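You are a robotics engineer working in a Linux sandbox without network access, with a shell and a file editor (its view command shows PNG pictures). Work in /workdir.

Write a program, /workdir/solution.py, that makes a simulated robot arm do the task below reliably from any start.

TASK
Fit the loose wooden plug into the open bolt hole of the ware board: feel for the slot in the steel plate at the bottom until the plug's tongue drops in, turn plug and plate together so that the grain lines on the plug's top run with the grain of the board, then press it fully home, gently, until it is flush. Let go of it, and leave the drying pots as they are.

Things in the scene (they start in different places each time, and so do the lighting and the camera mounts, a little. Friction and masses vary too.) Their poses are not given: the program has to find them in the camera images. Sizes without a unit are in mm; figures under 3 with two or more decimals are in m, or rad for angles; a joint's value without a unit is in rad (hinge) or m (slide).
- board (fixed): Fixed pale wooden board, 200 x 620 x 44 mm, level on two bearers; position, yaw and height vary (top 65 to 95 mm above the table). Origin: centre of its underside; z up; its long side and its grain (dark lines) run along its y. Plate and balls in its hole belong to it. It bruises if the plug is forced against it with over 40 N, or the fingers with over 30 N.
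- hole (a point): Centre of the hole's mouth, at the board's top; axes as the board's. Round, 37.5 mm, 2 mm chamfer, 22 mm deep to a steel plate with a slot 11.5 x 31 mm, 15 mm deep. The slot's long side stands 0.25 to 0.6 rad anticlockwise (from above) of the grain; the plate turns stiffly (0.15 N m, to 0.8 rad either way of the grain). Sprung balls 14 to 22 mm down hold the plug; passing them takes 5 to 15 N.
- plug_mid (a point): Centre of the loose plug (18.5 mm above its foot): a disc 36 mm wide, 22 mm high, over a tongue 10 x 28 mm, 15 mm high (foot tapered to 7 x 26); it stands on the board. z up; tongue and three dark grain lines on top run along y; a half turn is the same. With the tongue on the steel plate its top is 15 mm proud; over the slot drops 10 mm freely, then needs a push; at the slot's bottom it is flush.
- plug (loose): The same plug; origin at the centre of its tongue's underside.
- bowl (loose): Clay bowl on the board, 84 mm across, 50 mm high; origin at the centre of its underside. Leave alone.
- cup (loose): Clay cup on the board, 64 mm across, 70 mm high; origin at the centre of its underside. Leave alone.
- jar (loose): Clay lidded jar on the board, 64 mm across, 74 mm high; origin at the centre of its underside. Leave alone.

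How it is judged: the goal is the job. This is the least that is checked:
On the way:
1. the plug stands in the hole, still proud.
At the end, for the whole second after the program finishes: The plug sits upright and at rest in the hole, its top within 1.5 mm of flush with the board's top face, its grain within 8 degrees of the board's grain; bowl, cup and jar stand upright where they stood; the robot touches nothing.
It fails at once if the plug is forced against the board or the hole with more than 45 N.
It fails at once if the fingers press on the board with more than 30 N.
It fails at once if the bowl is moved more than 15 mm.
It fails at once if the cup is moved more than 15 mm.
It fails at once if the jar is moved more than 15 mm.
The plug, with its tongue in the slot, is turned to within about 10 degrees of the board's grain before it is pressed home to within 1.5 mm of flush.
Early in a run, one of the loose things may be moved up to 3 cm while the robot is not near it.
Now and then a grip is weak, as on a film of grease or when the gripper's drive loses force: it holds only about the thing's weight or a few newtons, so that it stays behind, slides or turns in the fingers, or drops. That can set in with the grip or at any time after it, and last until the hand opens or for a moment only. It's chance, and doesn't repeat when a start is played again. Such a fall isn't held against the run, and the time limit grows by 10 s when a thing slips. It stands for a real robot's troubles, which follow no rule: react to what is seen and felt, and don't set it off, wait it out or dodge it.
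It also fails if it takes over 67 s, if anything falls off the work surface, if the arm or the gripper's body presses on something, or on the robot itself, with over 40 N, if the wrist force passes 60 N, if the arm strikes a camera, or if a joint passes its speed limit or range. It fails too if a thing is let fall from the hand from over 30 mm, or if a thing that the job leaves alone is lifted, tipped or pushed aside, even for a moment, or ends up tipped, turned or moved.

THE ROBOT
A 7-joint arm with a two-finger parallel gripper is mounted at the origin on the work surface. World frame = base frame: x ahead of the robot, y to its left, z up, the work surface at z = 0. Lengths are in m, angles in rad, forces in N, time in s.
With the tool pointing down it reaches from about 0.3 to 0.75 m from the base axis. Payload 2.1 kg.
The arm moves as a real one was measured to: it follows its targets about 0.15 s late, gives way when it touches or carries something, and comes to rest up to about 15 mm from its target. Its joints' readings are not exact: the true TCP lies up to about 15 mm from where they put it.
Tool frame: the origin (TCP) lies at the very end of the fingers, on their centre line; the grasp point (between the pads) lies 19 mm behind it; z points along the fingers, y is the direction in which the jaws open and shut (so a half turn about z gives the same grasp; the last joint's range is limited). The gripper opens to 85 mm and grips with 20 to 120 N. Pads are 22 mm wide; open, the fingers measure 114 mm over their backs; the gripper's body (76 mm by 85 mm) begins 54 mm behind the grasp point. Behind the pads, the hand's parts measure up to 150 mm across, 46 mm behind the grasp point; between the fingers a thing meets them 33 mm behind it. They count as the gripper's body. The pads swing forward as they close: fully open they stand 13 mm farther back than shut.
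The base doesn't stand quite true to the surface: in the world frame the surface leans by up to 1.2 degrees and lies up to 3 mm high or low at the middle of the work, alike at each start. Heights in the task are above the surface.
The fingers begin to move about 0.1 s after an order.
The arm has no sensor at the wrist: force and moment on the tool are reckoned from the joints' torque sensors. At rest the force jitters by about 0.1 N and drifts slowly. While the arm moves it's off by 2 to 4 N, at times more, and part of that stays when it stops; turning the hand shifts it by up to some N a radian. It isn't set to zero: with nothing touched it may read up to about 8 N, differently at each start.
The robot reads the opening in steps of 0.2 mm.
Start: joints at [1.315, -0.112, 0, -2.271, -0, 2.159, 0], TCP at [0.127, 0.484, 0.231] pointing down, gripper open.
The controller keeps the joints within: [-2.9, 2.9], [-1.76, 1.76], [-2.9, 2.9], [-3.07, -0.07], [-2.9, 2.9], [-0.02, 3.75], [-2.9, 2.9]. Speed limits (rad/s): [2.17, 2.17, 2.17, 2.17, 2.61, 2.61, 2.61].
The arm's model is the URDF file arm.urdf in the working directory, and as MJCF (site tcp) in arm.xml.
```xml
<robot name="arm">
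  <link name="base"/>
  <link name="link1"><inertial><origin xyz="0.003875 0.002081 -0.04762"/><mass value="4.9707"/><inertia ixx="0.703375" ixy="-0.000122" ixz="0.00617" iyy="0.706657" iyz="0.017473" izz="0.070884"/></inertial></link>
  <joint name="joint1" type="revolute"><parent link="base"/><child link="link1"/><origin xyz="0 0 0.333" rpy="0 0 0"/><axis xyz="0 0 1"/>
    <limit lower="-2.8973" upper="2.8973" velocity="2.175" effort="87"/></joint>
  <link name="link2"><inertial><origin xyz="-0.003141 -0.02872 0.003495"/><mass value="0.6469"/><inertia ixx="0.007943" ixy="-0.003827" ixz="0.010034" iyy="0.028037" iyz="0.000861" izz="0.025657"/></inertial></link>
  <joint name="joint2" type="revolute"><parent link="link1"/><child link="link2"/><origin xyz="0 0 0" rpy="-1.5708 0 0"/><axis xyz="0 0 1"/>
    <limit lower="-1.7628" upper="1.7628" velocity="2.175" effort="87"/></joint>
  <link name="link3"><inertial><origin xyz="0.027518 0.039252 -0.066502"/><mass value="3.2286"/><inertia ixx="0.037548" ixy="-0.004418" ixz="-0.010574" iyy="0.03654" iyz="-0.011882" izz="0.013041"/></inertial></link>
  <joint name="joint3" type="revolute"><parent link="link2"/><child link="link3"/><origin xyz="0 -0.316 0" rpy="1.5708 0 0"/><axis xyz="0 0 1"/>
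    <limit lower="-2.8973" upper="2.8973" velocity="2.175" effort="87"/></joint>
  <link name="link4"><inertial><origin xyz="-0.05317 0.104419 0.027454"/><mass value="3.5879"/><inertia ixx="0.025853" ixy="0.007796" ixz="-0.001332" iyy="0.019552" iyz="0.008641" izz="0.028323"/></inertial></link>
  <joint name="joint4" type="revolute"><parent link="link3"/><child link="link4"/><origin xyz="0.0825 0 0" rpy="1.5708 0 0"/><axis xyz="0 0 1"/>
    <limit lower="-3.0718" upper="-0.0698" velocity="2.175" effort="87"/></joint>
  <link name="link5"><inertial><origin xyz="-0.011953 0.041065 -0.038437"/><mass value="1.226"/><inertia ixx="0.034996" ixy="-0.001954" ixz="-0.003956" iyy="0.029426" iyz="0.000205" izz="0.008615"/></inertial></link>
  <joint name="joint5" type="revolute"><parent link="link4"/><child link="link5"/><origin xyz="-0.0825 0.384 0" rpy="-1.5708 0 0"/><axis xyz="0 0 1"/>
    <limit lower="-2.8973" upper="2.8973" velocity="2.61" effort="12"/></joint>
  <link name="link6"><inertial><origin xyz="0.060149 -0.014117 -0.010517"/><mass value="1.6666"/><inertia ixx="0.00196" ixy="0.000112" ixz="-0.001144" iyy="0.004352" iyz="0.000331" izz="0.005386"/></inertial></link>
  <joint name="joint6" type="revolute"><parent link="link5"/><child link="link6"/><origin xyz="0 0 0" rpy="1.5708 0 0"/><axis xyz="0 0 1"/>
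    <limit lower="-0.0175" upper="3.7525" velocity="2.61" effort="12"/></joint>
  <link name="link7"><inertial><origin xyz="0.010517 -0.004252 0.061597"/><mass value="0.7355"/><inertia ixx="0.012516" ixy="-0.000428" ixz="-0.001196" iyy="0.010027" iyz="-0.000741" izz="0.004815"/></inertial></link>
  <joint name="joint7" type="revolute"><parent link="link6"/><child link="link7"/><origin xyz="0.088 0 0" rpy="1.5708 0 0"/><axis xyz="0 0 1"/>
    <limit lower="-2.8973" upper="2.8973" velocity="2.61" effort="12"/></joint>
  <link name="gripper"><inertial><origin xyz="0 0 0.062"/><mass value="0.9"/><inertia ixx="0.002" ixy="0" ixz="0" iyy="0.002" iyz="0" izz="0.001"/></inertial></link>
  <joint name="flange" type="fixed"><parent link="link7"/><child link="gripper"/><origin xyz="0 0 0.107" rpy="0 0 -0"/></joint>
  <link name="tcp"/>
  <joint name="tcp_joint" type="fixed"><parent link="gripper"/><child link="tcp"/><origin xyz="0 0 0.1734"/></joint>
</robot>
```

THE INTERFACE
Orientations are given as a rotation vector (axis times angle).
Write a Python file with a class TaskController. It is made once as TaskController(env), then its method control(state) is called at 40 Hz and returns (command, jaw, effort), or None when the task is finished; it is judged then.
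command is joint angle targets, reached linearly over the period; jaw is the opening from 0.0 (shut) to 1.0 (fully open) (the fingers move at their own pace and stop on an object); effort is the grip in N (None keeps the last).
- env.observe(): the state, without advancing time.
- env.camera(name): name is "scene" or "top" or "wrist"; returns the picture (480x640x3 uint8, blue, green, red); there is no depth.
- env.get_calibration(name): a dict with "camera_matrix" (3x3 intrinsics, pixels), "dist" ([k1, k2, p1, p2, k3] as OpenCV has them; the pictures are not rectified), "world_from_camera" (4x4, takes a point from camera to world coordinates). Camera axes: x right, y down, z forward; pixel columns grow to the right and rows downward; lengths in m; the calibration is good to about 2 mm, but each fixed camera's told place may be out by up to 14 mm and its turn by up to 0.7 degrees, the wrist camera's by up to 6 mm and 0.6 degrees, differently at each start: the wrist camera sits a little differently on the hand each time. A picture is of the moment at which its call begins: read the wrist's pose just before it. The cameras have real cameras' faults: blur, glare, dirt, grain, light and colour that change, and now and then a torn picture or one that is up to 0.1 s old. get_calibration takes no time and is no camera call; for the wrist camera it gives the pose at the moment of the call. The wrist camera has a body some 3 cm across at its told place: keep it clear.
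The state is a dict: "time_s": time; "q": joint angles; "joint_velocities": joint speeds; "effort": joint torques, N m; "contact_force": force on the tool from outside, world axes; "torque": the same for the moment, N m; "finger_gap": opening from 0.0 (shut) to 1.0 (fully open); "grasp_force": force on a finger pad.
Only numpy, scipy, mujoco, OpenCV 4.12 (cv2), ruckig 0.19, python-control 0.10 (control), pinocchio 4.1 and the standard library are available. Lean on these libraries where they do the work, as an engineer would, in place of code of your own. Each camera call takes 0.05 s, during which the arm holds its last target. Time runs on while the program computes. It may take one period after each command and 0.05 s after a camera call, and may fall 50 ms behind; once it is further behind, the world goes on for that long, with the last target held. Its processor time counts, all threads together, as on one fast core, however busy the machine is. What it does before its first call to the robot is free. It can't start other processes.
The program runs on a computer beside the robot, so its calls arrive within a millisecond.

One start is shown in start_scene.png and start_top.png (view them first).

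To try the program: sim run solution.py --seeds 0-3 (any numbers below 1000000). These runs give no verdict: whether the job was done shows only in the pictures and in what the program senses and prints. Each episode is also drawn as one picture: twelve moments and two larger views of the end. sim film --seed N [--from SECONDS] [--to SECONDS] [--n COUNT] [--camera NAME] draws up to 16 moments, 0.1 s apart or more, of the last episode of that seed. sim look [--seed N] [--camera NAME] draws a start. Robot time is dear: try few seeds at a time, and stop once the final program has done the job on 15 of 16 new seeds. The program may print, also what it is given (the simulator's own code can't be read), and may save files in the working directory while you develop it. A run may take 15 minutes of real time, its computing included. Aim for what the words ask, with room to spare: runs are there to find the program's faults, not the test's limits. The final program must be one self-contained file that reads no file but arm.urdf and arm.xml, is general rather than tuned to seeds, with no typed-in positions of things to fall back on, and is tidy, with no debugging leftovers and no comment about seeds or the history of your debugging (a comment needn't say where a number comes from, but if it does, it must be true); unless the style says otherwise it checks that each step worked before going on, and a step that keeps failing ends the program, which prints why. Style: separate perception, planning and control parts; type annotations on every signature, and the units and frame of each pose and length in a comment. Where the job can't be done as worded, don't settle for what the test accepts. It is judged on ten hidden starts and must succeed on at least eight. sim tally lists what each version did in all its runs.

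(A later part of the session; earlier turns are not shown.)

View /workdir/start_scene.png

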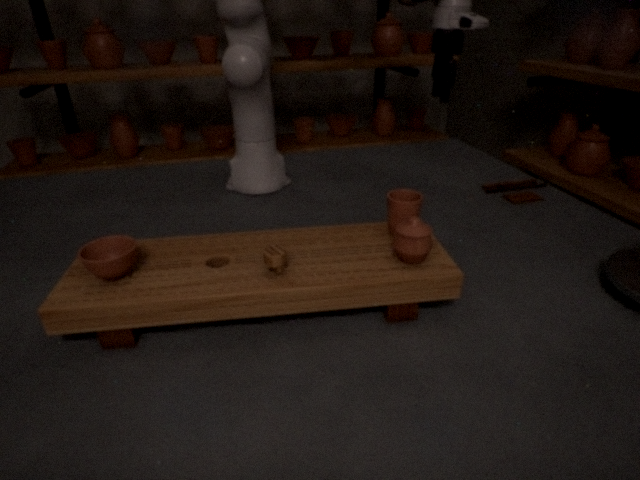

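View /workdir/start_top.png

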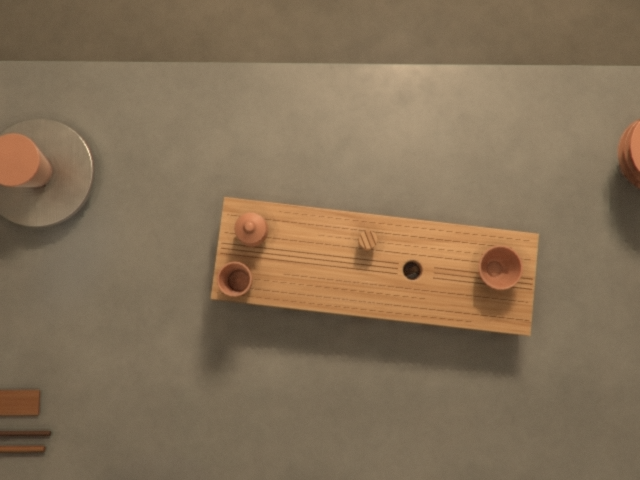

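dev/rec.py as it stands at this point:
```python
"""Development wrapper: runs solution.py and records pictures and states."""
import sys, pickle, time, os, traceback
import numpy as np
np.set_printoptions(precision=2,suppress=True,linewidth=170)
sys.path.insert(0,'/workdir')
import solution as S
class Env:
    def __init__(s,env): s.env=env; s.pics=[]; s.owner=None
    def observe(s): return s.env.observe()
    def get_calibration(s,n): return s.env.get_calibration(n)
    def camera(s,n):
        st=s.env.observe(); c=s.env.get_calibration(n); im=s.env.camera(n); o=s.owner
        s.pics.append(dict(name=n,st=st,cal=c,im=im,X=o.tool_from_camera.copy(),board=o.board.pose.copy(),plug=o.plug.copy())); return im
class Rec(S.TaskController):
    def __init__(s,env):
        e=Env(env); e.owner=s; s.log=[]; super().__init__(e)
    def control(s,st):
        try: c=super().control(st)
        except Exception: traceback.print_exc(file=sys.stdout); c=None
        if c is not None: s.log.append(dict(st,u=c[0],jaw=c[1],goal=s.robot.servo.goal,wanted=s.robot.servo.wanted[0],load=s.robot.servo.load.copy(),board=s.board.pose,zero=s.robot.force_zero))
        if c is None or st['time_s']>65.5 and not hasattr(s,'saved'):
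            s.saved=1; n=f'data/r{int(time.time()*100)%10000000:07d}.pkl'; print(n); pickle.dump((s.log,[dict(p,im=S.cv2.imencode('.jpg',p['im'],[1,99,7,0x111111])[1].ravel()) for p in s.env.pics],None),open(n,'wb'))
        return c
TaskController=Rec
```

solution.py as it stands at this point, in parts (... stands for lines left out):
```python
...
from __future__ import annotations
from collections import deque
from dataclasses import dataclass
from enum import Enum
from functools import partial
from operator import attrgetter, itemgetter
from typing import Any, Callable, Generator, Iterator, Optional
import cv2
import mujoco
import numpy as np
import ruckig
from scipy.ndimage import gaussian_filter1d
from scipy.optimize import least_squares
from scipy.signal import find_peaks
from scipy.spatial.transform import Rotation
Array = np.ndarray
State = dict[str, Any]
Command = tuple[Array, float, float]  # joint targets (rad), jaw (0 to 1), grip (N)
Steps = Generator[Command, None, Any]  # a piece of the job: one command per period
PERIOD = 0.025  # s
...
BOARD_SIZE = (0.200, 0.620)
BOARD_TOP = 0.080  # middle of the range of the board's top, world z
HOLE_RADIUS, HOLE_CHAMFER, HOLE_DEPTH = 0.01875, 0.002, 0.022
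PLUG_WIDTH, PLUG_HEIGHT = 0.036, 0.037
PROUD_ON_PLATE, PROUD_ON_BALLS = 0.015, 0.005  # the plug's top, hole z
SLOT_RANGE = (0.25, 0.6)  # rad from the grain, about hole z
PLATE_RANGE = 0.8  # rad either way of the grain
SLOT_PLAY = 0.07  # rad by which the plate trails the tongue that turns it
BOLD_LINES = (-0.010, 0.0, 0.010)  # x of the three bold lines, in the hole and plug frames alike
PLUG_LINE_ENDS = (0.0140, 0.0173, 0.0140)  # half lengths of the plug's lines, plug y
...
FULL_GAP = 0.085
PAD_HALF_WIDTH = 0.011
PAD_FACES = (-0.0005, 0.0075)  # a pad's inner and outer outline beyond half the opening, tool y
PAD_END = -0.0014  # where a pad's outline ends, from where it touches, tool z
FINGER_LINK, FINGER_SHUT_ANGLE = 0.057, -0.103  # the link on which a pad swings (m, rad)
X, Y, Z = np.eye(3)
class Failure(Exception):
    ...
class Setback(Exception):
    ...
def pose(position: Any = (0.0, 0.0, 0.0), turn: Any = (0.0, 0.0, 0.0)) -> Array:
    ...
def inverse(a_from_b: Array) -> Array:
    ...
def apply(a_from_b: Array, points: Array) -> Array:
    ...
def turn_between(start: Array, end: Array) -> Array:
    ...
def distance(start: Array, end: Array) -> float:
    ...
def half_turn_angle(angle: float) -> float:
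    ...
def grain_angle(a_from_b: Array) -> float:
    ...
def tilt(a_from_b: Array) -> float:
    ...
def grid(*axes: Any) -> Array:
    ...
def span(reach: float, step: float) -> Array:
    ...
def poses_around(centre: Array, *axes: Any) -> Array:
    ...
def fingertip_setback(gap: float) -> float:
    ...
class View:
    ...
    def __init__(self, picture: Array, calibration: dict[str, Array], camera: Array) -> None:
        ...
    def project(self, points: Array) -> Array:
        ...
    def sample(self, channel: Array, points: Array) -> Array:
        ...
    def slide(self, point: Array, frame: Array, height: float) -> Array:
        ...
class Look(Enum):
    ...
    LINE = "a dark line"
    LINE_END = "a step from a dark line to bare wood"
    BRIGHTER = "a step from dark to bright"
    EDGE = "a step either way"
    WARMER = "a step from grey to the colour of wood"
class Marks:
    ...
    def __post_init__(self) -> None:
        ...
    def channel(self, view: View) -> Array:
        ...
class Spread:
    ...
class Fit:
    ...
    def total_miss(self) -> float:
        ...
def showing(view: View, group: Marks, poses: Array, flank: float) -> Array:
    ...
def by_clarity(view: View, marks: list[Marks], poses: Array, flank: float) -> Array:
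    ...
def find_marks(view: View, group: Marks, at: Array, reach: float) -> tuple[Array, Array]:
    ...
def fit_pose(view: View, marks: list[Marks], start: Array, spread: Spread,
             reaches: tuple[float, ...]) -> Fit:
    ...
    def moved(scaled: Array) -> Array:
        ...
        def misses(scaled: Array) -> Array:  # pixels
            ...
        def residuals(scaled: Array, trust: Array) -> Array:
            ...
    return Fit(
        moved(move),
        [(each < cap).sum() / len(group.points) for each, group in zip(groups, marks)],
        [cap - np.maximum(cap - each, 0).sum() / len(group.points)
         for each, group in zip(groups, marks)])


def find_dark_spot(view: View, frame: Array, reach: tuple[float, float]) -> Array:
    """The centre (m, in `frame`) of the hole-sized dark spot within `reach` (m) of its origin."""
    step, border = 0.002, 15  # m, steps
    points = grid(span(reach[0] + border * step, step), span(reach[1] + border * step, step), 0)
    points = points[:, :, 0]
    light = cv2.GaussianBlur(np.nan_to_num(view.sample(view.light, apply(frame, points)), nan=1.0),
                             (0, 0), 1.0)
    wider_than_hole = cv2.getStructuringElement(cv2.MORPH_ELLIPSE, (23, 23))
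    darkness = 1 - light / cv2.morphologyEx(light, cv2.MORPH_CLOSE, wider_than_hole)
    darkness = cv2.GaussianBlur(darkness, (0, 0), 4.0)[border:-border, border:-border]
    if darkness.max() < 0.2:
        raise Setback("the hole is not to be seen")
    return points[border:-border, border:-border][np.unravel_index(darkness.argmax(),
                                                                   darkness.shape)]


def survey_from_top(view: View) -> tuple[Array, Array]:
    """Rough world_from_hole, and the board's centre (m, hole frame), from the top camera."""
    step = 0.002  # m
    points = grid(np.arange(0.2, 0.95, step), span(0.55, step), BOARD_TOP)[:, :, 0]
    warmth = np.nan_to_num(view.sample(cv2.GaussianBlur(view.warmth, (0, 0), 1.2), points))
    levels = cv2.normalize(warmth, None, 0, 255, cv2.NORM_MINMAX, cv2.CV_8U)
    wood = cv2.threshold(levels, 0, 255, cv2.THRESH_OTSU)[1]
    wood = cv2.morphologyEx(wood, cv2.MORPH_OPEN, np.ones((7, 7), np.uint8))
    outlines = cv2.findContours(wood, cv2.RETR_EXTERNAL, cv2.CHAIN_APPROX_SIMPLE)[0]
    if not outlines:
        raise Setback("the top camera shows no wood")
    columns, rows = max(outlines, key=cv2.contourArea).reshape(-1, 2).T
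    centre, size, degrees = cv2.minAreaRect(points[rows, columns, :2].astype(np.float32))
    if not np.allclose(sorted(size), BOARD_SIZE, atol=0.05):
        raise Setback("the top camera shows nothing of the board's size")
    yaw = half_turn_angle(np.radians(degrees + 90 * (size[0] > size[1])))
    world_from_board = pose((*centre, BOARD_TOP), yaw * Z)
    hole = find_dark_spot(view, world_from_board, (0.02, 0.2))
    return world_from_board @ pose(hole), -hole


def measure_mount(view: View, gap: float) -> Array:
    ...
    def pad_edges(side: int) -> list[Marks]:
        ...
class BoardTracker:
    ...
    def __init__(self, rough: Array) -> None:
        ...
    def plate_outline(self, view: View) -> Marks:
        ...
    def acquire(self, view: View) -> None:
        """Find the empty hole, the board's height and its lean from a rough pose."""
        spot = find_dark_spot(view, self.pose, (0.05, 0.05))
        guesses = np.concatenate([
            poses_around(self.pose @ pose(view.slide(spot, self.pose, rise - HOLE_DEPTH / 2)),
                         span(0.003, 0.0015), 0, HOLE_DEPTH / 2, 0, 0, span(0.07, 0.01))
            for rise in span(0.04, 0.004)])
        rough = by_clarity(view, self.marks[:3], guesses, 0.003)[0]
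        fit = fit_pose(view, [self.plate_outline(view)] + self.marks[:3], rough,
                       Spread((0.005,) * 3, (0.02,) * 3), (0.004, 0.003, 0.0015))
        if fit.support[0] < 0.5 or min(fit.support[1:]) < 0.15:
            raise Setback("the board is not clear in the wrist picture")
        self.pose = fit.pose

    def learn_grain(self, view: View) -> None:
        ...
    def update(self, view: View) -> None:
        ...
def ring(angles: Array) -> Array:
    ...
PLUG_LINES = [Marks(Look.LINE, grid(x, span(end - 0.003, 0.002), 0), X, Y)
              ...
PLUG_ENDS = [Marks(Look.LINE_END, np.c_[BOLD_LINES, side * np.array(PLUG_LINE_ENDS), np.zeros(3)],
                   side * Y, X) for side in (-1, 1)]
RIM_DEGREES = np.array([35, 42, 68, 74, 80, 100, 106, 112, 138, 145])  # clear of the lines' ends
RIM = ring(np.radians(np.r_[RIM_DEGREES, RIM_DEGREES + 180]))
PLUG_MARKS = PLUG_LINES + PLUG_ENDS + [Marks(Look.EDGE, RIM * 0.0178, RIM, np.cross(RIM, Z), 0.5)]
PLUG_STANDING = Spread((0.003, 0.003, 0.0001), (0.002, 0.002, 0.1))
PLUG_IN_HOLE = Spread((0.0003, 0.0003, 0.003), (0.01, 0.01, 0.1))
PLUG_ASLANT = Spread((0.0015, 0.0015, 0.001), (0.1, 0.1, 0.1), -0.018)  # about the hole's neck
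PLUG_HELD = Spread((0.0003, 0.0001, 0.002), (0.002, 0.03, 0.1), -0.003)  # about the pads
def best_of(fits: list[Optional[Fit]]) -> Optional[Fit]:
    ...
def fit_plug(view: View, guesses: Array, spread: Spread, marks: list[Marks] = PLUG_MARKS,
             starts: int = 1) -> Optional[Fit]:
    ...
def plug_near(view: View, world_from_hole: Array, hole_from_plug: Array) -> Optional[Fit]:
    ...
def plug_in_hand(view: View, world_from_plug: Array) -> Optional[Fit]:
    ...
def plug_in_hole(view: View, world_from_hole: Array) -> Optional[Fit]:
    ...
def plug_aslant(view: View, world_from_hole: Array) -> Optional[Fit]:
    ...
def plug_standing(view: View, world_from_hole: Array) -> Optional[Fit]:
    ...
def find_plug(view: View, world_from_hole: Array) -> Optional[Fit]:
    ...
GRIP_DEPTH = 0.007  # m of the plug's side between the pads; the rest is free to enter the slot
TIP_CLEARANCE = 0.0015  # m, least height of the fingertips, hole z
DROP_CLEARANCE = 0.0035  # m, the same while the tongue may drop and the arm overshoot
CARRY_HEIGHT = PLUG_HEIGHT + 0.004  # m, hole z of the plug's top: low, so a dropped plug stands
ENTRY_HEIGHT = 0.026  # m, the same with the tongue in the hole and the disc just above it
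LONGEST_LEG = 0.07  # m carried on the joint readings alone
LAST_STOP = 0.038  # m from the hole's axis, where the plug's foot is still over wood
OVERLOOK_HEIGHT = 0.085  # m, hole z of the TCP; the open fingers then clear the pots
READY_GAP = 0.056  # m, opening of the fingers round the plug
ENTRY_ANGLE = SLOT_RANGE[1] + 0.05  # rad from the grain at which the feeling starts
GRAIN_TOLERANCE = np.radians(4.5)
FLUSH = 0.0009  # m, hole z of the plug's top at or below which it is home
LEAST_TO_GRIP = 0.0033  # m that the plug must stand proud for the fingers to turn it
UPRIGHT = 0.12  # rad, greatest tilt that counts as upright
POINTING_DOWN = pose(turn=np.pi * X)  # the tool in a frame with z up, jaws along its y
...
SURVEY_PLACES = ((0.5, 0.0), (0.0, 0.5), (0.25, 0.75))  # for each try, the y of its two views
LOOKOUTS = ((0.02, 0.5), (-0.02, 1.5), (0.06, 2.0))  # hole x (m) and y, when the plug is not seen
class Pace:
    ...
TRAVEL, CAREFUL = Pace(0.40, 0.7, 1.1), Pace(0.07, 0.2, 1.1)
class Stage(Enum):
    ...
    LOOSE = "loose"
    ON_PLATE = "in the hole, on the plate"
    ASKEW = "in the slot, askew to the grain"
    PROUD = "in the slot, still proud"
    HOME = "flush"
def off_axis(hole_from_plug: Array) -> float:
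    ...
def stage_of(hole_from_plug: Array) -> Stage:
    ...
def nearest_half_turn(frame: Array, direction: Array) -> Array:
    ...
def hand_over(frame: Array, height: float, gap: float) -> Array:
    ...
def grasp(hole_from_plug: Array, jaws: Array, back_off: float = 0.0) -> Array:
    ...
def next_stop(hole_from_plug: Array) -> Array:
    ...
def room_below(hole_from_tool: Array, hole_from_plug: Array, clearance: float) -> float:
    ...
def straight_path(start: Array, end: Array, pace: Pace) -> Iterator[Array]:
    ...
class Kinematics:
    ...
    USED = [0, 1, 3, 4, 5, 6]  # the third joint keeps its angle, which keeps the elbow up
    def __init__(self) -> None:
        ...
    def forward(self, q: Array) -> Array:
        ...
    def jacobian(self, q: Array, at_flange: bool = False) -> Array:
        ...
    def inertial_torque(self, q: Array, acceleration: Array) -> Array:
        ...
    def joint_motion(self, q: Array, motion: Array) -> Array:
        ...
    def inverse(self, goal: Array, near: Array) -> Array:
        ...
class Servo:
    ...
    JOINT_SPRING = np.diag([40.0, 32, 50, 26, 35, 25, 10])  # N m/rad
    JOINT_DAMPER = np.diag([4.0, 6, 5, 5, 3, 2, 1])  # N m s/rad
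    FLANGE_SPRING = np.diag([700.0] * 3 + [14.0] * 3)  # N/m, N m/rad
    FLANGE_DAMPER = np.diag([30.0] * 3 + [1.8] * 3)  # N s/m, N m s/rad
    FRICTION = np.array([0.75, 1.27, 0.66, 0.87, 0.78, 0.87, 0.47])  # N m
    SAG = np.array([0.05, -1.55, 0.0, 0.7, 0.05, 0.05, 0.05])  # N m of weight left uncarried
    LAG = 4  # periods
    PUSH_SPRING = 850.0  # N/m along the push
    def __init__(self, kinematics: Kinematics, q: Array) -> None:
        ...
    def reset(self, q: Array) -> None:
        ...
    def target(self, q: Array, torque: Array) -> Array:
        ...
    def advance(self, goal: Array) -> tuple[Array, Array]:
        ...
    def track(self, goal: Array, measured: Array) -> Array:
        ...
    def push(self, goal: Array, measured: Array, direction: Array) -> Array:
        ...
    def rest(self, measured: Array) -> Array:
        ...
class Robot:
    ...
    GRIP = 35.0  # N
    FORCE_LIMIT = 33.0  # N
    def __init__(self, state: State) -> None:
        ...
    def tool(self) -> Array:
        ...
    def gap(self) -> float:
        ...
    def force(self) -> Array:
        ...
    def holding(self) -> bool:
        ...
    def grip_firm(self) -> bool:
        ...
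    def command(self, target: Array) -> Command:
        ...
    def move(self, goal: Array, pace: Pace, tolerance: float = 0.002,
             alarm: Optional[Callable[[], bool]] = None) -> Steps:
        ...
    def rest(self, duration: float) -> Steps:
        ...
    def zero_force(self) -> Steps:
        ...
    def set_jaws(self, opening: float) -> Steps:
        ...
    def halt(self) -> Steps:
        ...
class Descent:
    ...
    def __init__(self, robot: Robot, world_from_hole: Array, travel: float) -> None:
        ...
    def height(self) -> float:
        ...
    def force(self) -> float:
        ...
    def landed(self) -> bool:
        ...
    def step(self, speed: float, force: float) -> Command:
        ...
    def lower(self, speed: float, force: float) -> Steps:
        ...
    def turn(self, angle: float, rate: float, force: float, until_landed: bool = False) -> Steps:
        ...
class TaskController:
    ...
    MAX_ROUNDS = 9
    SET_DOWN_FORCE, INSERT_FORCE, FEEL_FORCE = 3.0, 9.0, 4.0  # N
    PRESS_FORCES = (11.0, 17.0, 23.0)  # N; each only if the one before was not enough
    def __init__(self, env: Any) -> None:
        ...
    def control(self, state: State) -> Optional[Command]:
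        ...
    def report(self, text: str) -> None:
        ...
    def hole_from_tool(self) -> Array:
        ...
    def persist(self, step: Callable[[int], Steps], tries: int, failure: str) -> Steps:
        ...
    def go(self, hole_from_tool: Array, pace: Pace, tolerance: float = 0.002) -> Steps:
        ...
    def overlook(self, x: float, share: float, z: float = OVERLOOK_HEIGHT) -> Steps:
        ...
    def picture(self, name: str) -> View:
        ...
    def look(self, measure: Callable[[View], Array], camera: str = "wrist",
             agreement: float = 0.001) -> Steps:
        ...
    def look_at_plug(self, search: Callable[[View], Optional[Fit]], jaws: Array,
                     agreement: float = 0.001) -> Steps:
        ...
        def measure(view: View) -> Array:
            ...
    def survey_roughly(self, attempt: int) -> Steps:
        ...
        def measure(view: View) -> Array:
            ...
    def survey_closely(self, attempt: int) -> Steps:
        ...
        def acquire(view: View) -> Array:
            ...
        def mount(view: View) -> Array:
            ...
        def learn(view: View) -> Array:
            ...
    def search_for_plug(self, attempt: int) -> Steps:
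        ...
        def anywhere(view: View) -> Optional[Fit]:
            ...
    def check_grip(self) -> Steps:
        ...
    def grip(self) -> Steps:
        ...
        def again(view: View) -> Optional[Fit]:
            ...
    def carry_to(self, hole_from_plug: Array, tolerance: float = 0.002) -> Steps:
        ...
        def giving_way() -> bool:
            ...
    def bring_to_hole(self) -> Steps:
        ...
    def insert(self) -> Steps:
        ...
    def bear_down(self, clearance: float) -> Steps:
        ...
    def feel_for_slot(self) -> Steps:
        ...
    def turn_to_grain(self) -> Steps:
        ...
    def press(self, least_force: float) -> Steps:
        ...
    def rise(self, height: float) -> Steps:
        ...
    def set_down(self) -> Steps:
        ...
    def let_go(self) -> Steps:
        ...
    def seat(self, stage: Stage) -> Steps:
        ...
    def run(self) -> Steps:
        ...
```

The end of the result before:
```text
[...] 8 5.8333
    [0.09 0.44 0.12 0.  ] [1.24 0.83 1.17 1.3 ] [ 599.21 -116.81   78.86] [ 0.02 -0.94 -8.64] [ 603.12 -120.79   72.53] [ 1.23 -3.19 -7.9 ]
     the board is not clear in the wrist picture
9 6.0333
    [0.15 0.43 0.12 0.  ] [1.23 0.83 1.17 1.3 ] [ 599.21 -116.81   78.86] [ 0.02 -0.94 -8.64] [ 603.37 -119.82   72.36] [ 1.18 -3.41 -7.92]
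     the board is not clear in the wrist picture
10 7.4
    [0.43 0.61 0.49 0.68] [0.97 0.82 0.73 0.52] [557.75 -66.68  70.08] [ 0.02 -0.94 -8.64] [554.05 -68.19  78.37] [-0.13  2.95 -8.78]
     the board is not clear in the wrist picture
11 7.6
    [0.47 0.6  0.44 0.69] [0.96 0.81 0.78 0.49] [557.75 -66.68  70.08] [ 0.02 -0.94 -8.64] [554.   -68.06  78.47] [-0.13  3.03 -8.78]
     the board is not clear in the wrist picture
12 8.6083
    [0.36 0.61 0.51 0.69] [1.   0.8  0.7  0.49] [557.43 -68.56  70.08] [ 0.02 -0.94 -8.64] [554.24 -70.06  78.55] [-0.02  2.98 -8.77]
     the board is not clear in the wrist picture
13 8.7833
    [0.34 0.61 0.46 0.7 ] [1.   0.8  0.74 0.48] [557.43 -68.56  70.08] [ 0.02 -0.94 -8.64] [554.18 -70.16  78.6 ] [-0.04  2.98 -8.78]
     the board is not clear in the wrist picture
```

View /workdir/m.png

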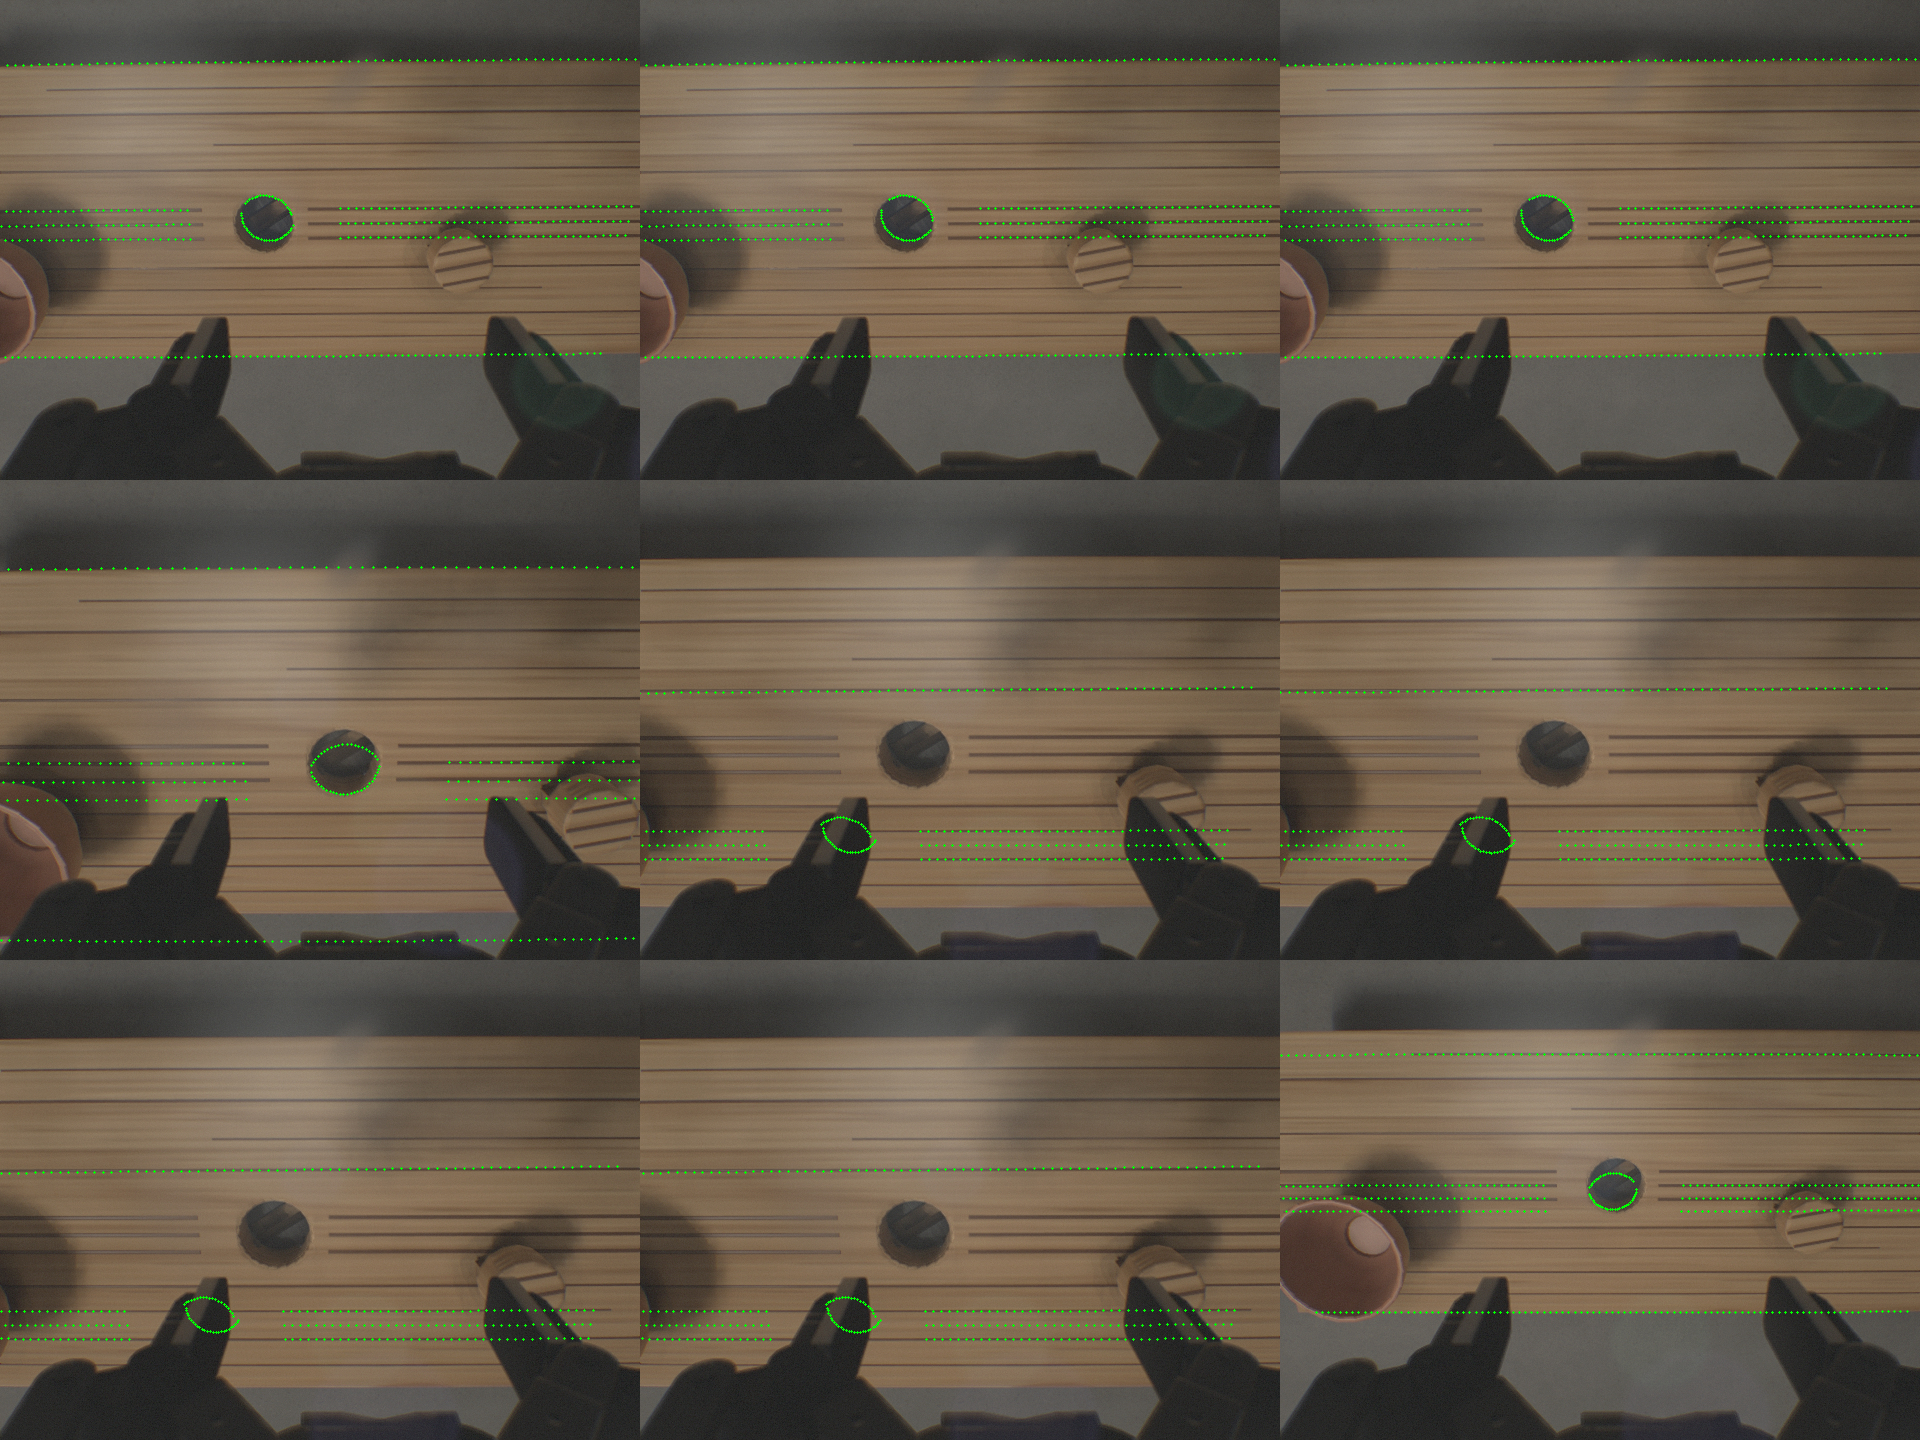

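```bash
cd /workdir && cp solution.py dev/v_100.py && python - <<'E'
s=open('solution.py').read()
a=s.index('def find_dark_spot'); b=s.index('def survey_from_top')
s=s[:a]+'''def find_dark_spot(view: View, frame: Array, reach: tuple[float, float]) -> Array:
    """The hole-sized dark spot with wood all round it, within `reach` of the origin of `frame`.

    Returns its centre, in that frame; all in m.
    """
    step, border = 0.002, 14  # m, steps
    points = grid(span(reach[0] + border * step, step), span(reach[1] + border * step, step), 0)
    points = points[:, :, 0]
    tan = np.nan_to_num(view.sample(view.tan, apply(frame, points)), nan=1.0)
    circle = cv2.circle(np.zeros((2 * border + 1,) * 2, np.uint8), (border, border), border, 1)
    darkest_around = cv2.erode(cv2.GaussianBlur(tan, (0, 0), 2.0), circle)
    darkness = 1 - cv2.GaussianBlur(tan, (0, 0), 4.0) / darkest_around
    points, darkness = (each[border:-border, border:-border] for each in (points, darkness))
    if darkness.max() < 0.15:
        raise Setback("the hole is not to be seen")
    return points[np.unravel_index(darkness.argmax(), darkness.shape)]


'''+s[b:]
assert s.count('span(0.003, 0.0015), 0, HOLE_DEPTH / 2')==1
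s=s.replace('span(0.003, 0.0015), 0, HOLE_DEPTH / 2','span(0.006, 0.0015), 0, HOLE_DEPTH / 2')
open('solution.py','w').write(s)
E
cat dev/load.py; cat > dev/acqall.py <<'E'
import sys,glob,os,time,pickle; sys.path.insert(0,'.');sys.path.insert(0,'dev')
import solution as S, v_100 as O
from solution import *
np.set_printoptions(precision=2,suppress=True,linewidth=200)
cv2.setNumThreads(1)
K=Kinematics();orig=S.fit_pose;last={}
def fp(view,marks,start,*a):
    f=orig(view,marks,start,*a);last['f']=f;last['start']=start;return f
S.fit_pose=fp
import inspect
src=inspect.getsource(S.find_dark_spot).replace("    if darkness.max() <","    LAST['d']=darkness.max();LAST['p']=points[np.unravel_index(darkness.argmax(), darkness.shape)];LAST['second']=darkness[np.linalg.norm(points-LAST['p'],axis=-1)>0.02].max()\n    if darkness.max() <")
S.LAST=last;exec(src,S.__dict__)
seen=set()
for f in sorted(glob.glob('data/r*.pkl'),key=os.path.getmtime)[::-1]:
    log,pics,_=pickle.load(open(f,'rb'))
    key=pics[0]['cal']['world_from_camera'].round(5).tobytes()
    if key in seen: continue
    seen.add(key);print(f)
    for i,p in enumerate(pics[:14]):
        im=p['im'];im=cv2.imdecode(im,1) if im.ndim==1 else im
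        if p['name']=='top':
            if i: continue
            v=View(im,p['cal'],p['cal']['world_from_camera']);n=S.survey_from_top(v)[0];o=O.survey_from_top(v)[0]
            print('  top',(n-o)[:3,3]*1e3,f"dark {last['d']:.2f} {last['second']:.2f}");continue
        if p['st']['time_s']>6.7 and '2647176' not in f or p['st']['finger_gap']<.9: continue
        if i and p['st']['time_s']-pics[i-1]['st']['time_s']<.5 and np.allclose(p['X'],pics[i-1]['X']): continue
        v=View(im,p['cal'],K.forward(p['st']['q'])@p['X']);b=BoardTracker(p['board']);ob=O.BoardTracker(p['board']);t=time.process_time()
        try:b.acquire(v);r='ok  '
        except Setback as e:r='FAIL'
        t=time.process_time()-t
        try:ob.acquire(v);o=(inverse(ob.pose)@b.pose)[:3,3]*1e3
        except O.Setback:o='old failed'
        spot=v.slide(last['p'],p['board'],(inverse(p['board'])@b.pose)[2,3]-0.011);spot=apply(inverse(b.pose)@p['board'],spot)
        print(f"  {i:2d} {p['st']['time_s']:.1f} {r} dark {last['d']:.2f} {last['second']:5.2f} spot off {spot[:2]*1e3} sup {np.array(last['f'].support)} vs old {o} {t:.2f}s")
E
python dev/acqall.py
```

```text
import pickle,cv2
def load(f):
    log,pics,l=pickle.load(open(f,'rb'))
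    for p in pics:
        if p['im'].ndim==1: p['im']=cv2.imdecode(p['im'],1)
    return log,pics,l
data/r2647176.pkl
  top [-1.66  2.29  0.  ] dark 0.61 0.19
   2 3.0 ok   dark 0.60 -0.03 spot off [ 3.13 -2.67] sup [0.83 0.81 0.78 0.71] vs old [ 0.   -0.01 -0.01] 0.41s
   5 4.4 ok   dark 0.52 -0.04 spot off [ 3.56 -0.08] sup [0.83 0.62 0.62 0.36] vs old old failed 0.32s
   6 5.5 ok   dark 0.55 -0.00 spot off [ 4.31 -2.66] sup [0.87 0.61 0.61 0.39] vs old old failed 0.33s
   8 5.8 ok   dark 0.56 -0.01 spot off [ 4.71 -1.97] sup [0.8  0.61 0.61 0.4 ] vs old old failed 0.32s
  10 7.4 ok   dark 0.54 -0.02 spot off [ 5.27 -2.4 ] sup [0.83 0.84 0.78 0.67] vs old old failed 0.38s
  12 8.6 ok   dark 0.49 -0.02 spot off [ 4.75 -1.25] sup [0.66 0.84 0.8  0.7 ] vs old old failed 0.32s
data/r2611166.pkl
  top [-0.58  1.91  0.  ] dark 0.63 0.23
   2 3.1 ok   dark 0.65 -0.01 spot off [ 4.93 -2.03] sup [0.81 0.72 0.78 0.71] vs old [-0. -0. -0.] 0.37s
   5 4.6 ok   dark 0.64 -0.01 spot off [ 3.36 -0.85] sup [0.88 0.5  0.62 0.51] vs old [ 0.  0. -0.] 0.37s
   6 5.6 ok   dark 0.64 -0.03 spot off [ 3.69 -1.38] sup [0.78 0.59 0.62 0.6 ] vs old [ 0.    0.03 -0.  ] 0.37s
   8 6.0 ok   dark 0.65 -0.03 spot off [ 3.45 -0.8 ] sup [0.75 0.6  0.62 0.59] vs old [-0.  0.  0.] 0.35s
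data/r2610746.pkl
  top [-0.38 -1.96  0.  ] dark 0.62 -0.00
   2 3.0 ok   dark 0.60 -0.01 spot off [3.32 0.58] sup [0.87 0.79 0.77 0.68] vs old [-0.   -0.    0.01] 0.32s
   5 4.4 ok   dark 0.60 -0.03 spot off [2.94 2.26] sup [0.9  0.59 0.62 0.44] vs old [ 0.  0. -0.] 0.25s
   6 5.4 ok   dark 0.55 -0.01 spot off [3.99 0.11] sup [0.91 0.61 0.61 0.56] vs old [ 0. -0. -0.] 0.28s
   8 5.7 ok   dark 0.55 -0.01 spot off [ 3.58 -0.21] sup [0.89 0.61 0.61 0.54] vs old [-0. -0.  0.] 0.29s
data/r2607137.pkl
  top [0. 0. 0.] dark 0.66 0.16
   2 2.9 ok   dark 0.63 -0.03 spot off [ 1.12 -1.2 ] sup [0.91 0.71 0.81 0.66] vs old [-0. -0.  0.] 0.32s
   5 4.3 ok   dark 0.63 -0.04 spot off [1.92 0.1 ] sup [0.9  0.47 0.62 0.4 ] vs old [ 0.  0. -0.] 0.29s
   6 5.3 ok   dark 0.60 -0.06 spot off [ 5.08 -0.49] sup [0.85 0.52 0.62 0.44] vs old [ 0.    0.01 -0.  ] 0.32s
   8 5.6 ok   dark 0.62 -0.03 spot off [ 0.83 -2.26] sup [0.85 0.52 0.62 0.49] vs old [ 0.  0. -0.] 0.31s
data/r2606273.pkl
  top [0. 0. 0.] dark 0.66 0.14
   2 3.2 ok   dark 0.62 -0.02 spot off [2.45 0.64] sup [0.89 0.77 0.78 0.77] vs old [ 0.  0. -0.] 0.30s
   5 4.6 ok   dark 0.61 -0.02 spot off [2.7  1.14] sup [0.9  0.55 0.62 0.51] vs old [-0. -0.  0.] 0.31s
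   6 5.6 ok   dark 0.51 -0.02 spot off [1.11 1.05] sup [0.87 0.62 0.61 0.55] vs old [-0.  0.  0.] 0.30s
   8 5.9 ok   dark 0.51 -0.02 spot off [2.29 0.35] sup [0.87 0.62 0.61 0.54] vs old [0. 0. 0.] 0.31s
data/r2605424.pkl
  top [-1.13  2.59  0.  ] dark 0.58 0.19
   2 3.0 ok   dark 0.65 -0.02 spot off [ 1.18 -1.9 ] sup [0.81 0.79 0.78 0.62] vs old [-0.    0.02  0.01] 0.33s
   5 4.4 ok   dark 0.60 -0.03 spot off [ 0.67 -1.87] sup [0.89 0.64 0.65 0.49] vs old [0. 0. 0.] 0.37s
   6 5.4 ok   dark 0.63 -0.02 spot off [ 1.72 -1.5 ] sup [0.91 0.64 0.65 0.6 ] vs old [0. 0. 0.] 0.35s
   8 5.8 ok   dark 0.63 -0.02 spot off [ 0.12 -2.84] sup [0.91 0.63 0.65 0.59] vs old [ 0. -0.  0.] 0.31s
data/r2605421.pkl
  top [ 1.92 -0.57  0.  ] dark 0.64 0.03
   2 3.2 ok   dark 0.63 -0.03 spot off [ 1.82 -0.45] sup [0.87 0.65 0.79 0.7 ] vs old [ 0.   -0.   -0.01] 0.29s
   5 4.6 ok   dark 0.60 -0.04 spot off [1.52 0.33] sup [0.9  0.43 0.62 0.56] vs old [-0. -0.  0.] 0.35s
   6 5.6 ok   dark 0.60 -0.05 spot off [ 0.18 -0.43] sup [0.91 0.53 0.62 0.57] vs old [ 0. -0.  0.] 0.29s
   8 6.0 ok   dark 0.60 -0.04 spot off [ 1.55 -0.9 ] sup [0.89 0.53 0.62 0.57] vs old [-0. -0.  0.] 0.29s
data/r2575504.pkl
  top [2.18 1.81 0.  ] dark 0.62 0.02
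   2 3.1 ok   dark 0.53 -0.00 spot off [ 3.67 -0.84] sup [0.94 0.79 0.8  0.74] vs old [-0.  0.  0.] 0.38s
   5 4.5 ok   dark 0.56 -0.01 spot off [1.55 1.49] sup [0.92 0.59 0.62 0.59] vs old [ 0. -0.  0.] 0.35s
   6 5.5 ok   dark 0.56 -0.03 spot off [ 2.2 -1.3] sup [0.94 0.63 0.61 0.62] vs old [-0. -0.  0.] 0.31s
   8 5.8 ok   dark 0.54  0.02 spot off [ 2.77 -0.82] sup [0.92 0.63 0.61 0.57] vs old [0. 0. 0.] 0.30s
data/r2573846.pkl
  top [-0.45  1.95  0.  ] dark 0.54 0.02
   2 2.9 ok   dark 0.61 -0.02 spot off [ 0.66 -2.35] sup [0.94 0.76 0.79 0.75] vs old [-0.  0.  0.] 0.29s
   5 4.3 ok   dark 0.60 -0.04 spot off [ 1.1  -0.21] sup [0.9  0.56 0.6  0.52] vs old [ 0.  0. -0.] 0.37s
   6 5.3 ok   dark 0.60 -0.03 spot off [-0.21 -3.06] sup [0.96 0.63 0.62 0.54] vs old [0. 0. 0.] 0.32s
   8 5.7 ok   dark 0.60 -0.02 spot off [ 0.34 -2.31] sup [0.93 0.63 0.62 0.54] vs old [-0.  0. -0.] 0.34s
data/r2573210.pkl
  top [0. 0. 0.] dark 0.63 -0.01
   2 3.0 ok   dark 0.58 -0.01 spot off [3.43 0.34] sup [0.87 0.7  0.78 0.7 ] vs old [ 0.  0. -0.] 0.30s
   5 4.3 ok   dark 0.57 -0.03 spot off [ 3.94 -0.05] sup [0.81 0.56 0.62 0.49] vs old old failed 0.29s
   6 5.3 ok   dark 0.59 -0.03 spot off [ 4.78 -0.15] sup [0.83 0.53 0.61 0.52] vs old [ 0. -0. -0.] 0.35s
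   8 5.6 ok   dark 0.60 -0.03 spot off [ 6.19 -0.92] sup [0.87 0.53 0.61 0.53] vs old [ 0. -0. -0.] 0.29s
data/r2562460.pkl
  top [ 0.13 -2.    0.  ] dark 0.45 -0.00
   2 3.1 ok   dark 0.68 -0.01 spot off [4.63 0.02] sup [0.91 0.76 0.77 0.72] vs old [ 0. -0. -0.] 0.30s
   5 4.5 ok   dark 0.67 -0.02 spot off [3.07 1.25] sup [0.92 0.57 0.62 0.53] vs old [ 0.  0. -0.] 0.32s
   6 5.5 ok   dark 0.67 -0.03 spot off [3.48 0.7 ] sup [0.87 0.61 0.61 0.53] vs old [ 0. -0. -0.] 0.32s
   8 5.8 ok   dark 0.66 -0.02 spot off [ 4.74 -0.47] sup [0.85 0.6  0.61 0.53] vs old [ 0. -0. -0.] 0.32s
data/r2561502.pkl
  top [0.67 1.88 0.  ] dark 0.51 -0.01
   2 3.0 ok   dark 0.61 -0.05 spot off [0.83 0.1 ] sup [0.89 0.76 0.75 0.65] vs old [ 0.    0.01 -0.  ] 0.32s
   5 4.4 ok   dark 0.57 -0.06 spot off [ 1.48 -1.03] sup [0.88 0.59 0.64 0.41] vs old [0. 0. 0.] 0.34s
   6 5.5 ok   dark 0.58 -0.04 spot off [ 0.15 -2.08] sup [0.89 0.6  0.63 0.43] vs old [0. 0. 0.] 0.37s
   8 5.8 ok   dark 0.58 -0.06 spot off [-0.07 -2.69] sup [0.87 0.6  0.63 0.44] vs old [ 0. -0.  0.] 0.34s
data/r2542649.pkl
  top [0. 0. 0.] dark 0.59 -0.01
   2 3.0 ok   dark 0.63 -0.02 spot off [2.5  0.28] sup [0.91 0.74 0.8  0.73] vs old [-0. -0. -0.] 0.32s
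   5 4.4 ok   dark 0.63 -0.02 spot off [1.3  1.95] sup [0.85 0.5  0.62 0.4 ] vs old [0. 0. 0.] 0.30s
   6 5.4 ok   dark 0.56 -0.03 spot off [2.41 1.7 ] sup [0.89 0.59 0.61 0.4 ] vs old [0. 0. 0.] 0.36s
   8 5.7 ok   dark 0.57 -0.01 spot off [1.6  2.29] sup [0.89 0.59 0.61 0.45] vs old [ 0. -0. -0.] 0.31s
data/r2542631.pkl
  top [0. 0. 0.] dark 0.70 0.22
   2 3.1 ok   dark 0.63 -0.01 spot off [2.5  0.32] sup [0.87 0.69 0.78 0.74] vs old [ 0.   -0.01 -0.  ] 0.34s
   5 4.4 ok   dark 0.61 -0.04 spot off [3.18 2.38] sup [0.88 0.51 0.62 0.53] vs old [ 0.  0. -0.] 0.33s
   6 5.4 ok   dark 0.56 -0.02 spot off [2.18 2.13] sup [0.83 0.57 0.61 0.59] vs old [0. 0. 0.] 0.35s
   8 5.8 ok   dark 0.56 -0.03 spot off [0.97 1.99] sup [0.85 0.56 0.61 0.57] vs old [-0.  0.  0.] 0.32s
data/r2527907.pkl
  top [0. 0. 0.] dark 0.61 0.00
   2 3.1 ok   dark 0.59 -0.01 spot off [0.88 0.22] sup [0.87 0.73 0.85 0.79] vs old [0. 0. 0.] 0.35s
   5 4.6 ok   dark 0.59 -0.03 spot off [2.33 1.16] sup [0.91 0.5  0.61 0.57] vs old [-0. -0.  0.] 0.34s
   6 5.6 ok   dark 0.60 -0.02 spot off [1.08 0.78] sup [0.89 0.59 0.61 0.58] vs old [ 0. -0.  0.] 0.35s
   8 5.9 ok   dark 0.59 -0.03 spot off [ 1.64 -0.66] sup [0.89 0.59 0.61 0.61] vs old [ 0. -0. -0.] 0.31s
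data/r2522043.pkl
  top [1.87 0.7  0.  ] dark 0.54 0.24
   2 2.9 ok   dark 0.48  0.06 spot off [ 2.27 -0.28] sup [0.89 0.71 0.78 0.68] vs old [ 0. -0. -0.] 0.26s
   5 4.4 ok   dark 0.54 -0.03 spot off [2.58 1.97] sup [0.92 0.49 0.62 0.58] vs old [ 0.   -0.01 -0.  ] 0.26s
   6 5.4 ok   dark 0.51 -0.04 spot off [2.98 1.46] sup [0.87 0.54 0.61 0.58] vs old [ 0. -0. -0.] 0.25s
   8 5.7 ok   dark 0.51 -0.03 spot off [2.45 0.32] sup [0.87 0.54 0.61 0.57] vs old [ 0. -0. -0.] 0.27s
```

```bash
cd /workdir && python - <<'E'
s=open('solution.py').read()
a='''        guesses = np.concatenate([
            poses_around(self.pose @ pose(view.slide(spot, self.pose, rise - HOLE_DEPTH / 2)),
                         span(0.006, 0.0015), 0, HOLE_DEPTH / 2, 0, 0, span(0.07, 0.01))
'''
b='''        depth = HOLE_DEPTH / 4  # m at which the spot seems to lie: part plate, part shaded wall
        guesses = np.concatenate([
            poses_around(self.pose @ pose(view.slide(spot, self.pose, rise - depth)),
                         span(0.006, 0.0015), 0, depth, 0, 0, span(0.07, 0.01))
'''
assert a in s
s=s.replace(a,b).replace("darkness.max() < 0.15","darkness.max() < 0.2")
open('solution.py','w').write(s)
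E
sed -i 's/\[2,3\]-0.011/[2,3]-0.0055/' dev/acqall.py; python dev/acqall.py > /tmp/a.txt; grep -c "ok " /tmp/a.txt; grep FAIL /tmp/a.txt; grep -o "spot off \[[^]]*\]" /tmp/a.txt | tr -d '[]' | awk '{if($3>mx)mx=$3;if($3<mn)mn=$3}END{print mn,mx}'; grep -o "vs old \[[^]]*\]" /tmp/a.txt | tr -d '[]' | awk '{for(i=3;i<=5;i++)if($i*$i>m)m=$i*$i}END{print sqrt(m)}'; sim run dev/rec.py --seeds 102
```

```text
66
-2.5 3.82
0.02
seed 102: ran (38.62 s, 1.54 s of it while the program computed)
  peaks (forces smoothed over 0.04 s; joint_speed as a share of its limit): {'wrist_N': 12.62, 'joint_speed': 0.45}
  printed:
      8.1 s  the plug is loose: top 37.0 mm above the board, 11.2 degrees from the grain
     11.6 s  the grip has given way
     21.9 s  the plug is in the hole, 14.8 mm proud
     21.9 s  setback: the grip is too weak to turn the plug
     23.9 s  the plug is in the slot, askew to the grain: top 4.4 mm above the board, 32.0 degrees from the grain
     30.7 s  the plug is in the slot, still proud: top 4.5 mm above the board, -0.3 degrees from the grain
     34.4 s  pressed with 12 N to -1.0 mm
     36.2 s  the plug is flush: top -0.2 mm above the board, 0.1 degrees from the grain
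     37.2 s  done
    data/r2666999.pkl
seed 102 drawn, picture: /workdir/pics/film_32_102.png
1 run
```

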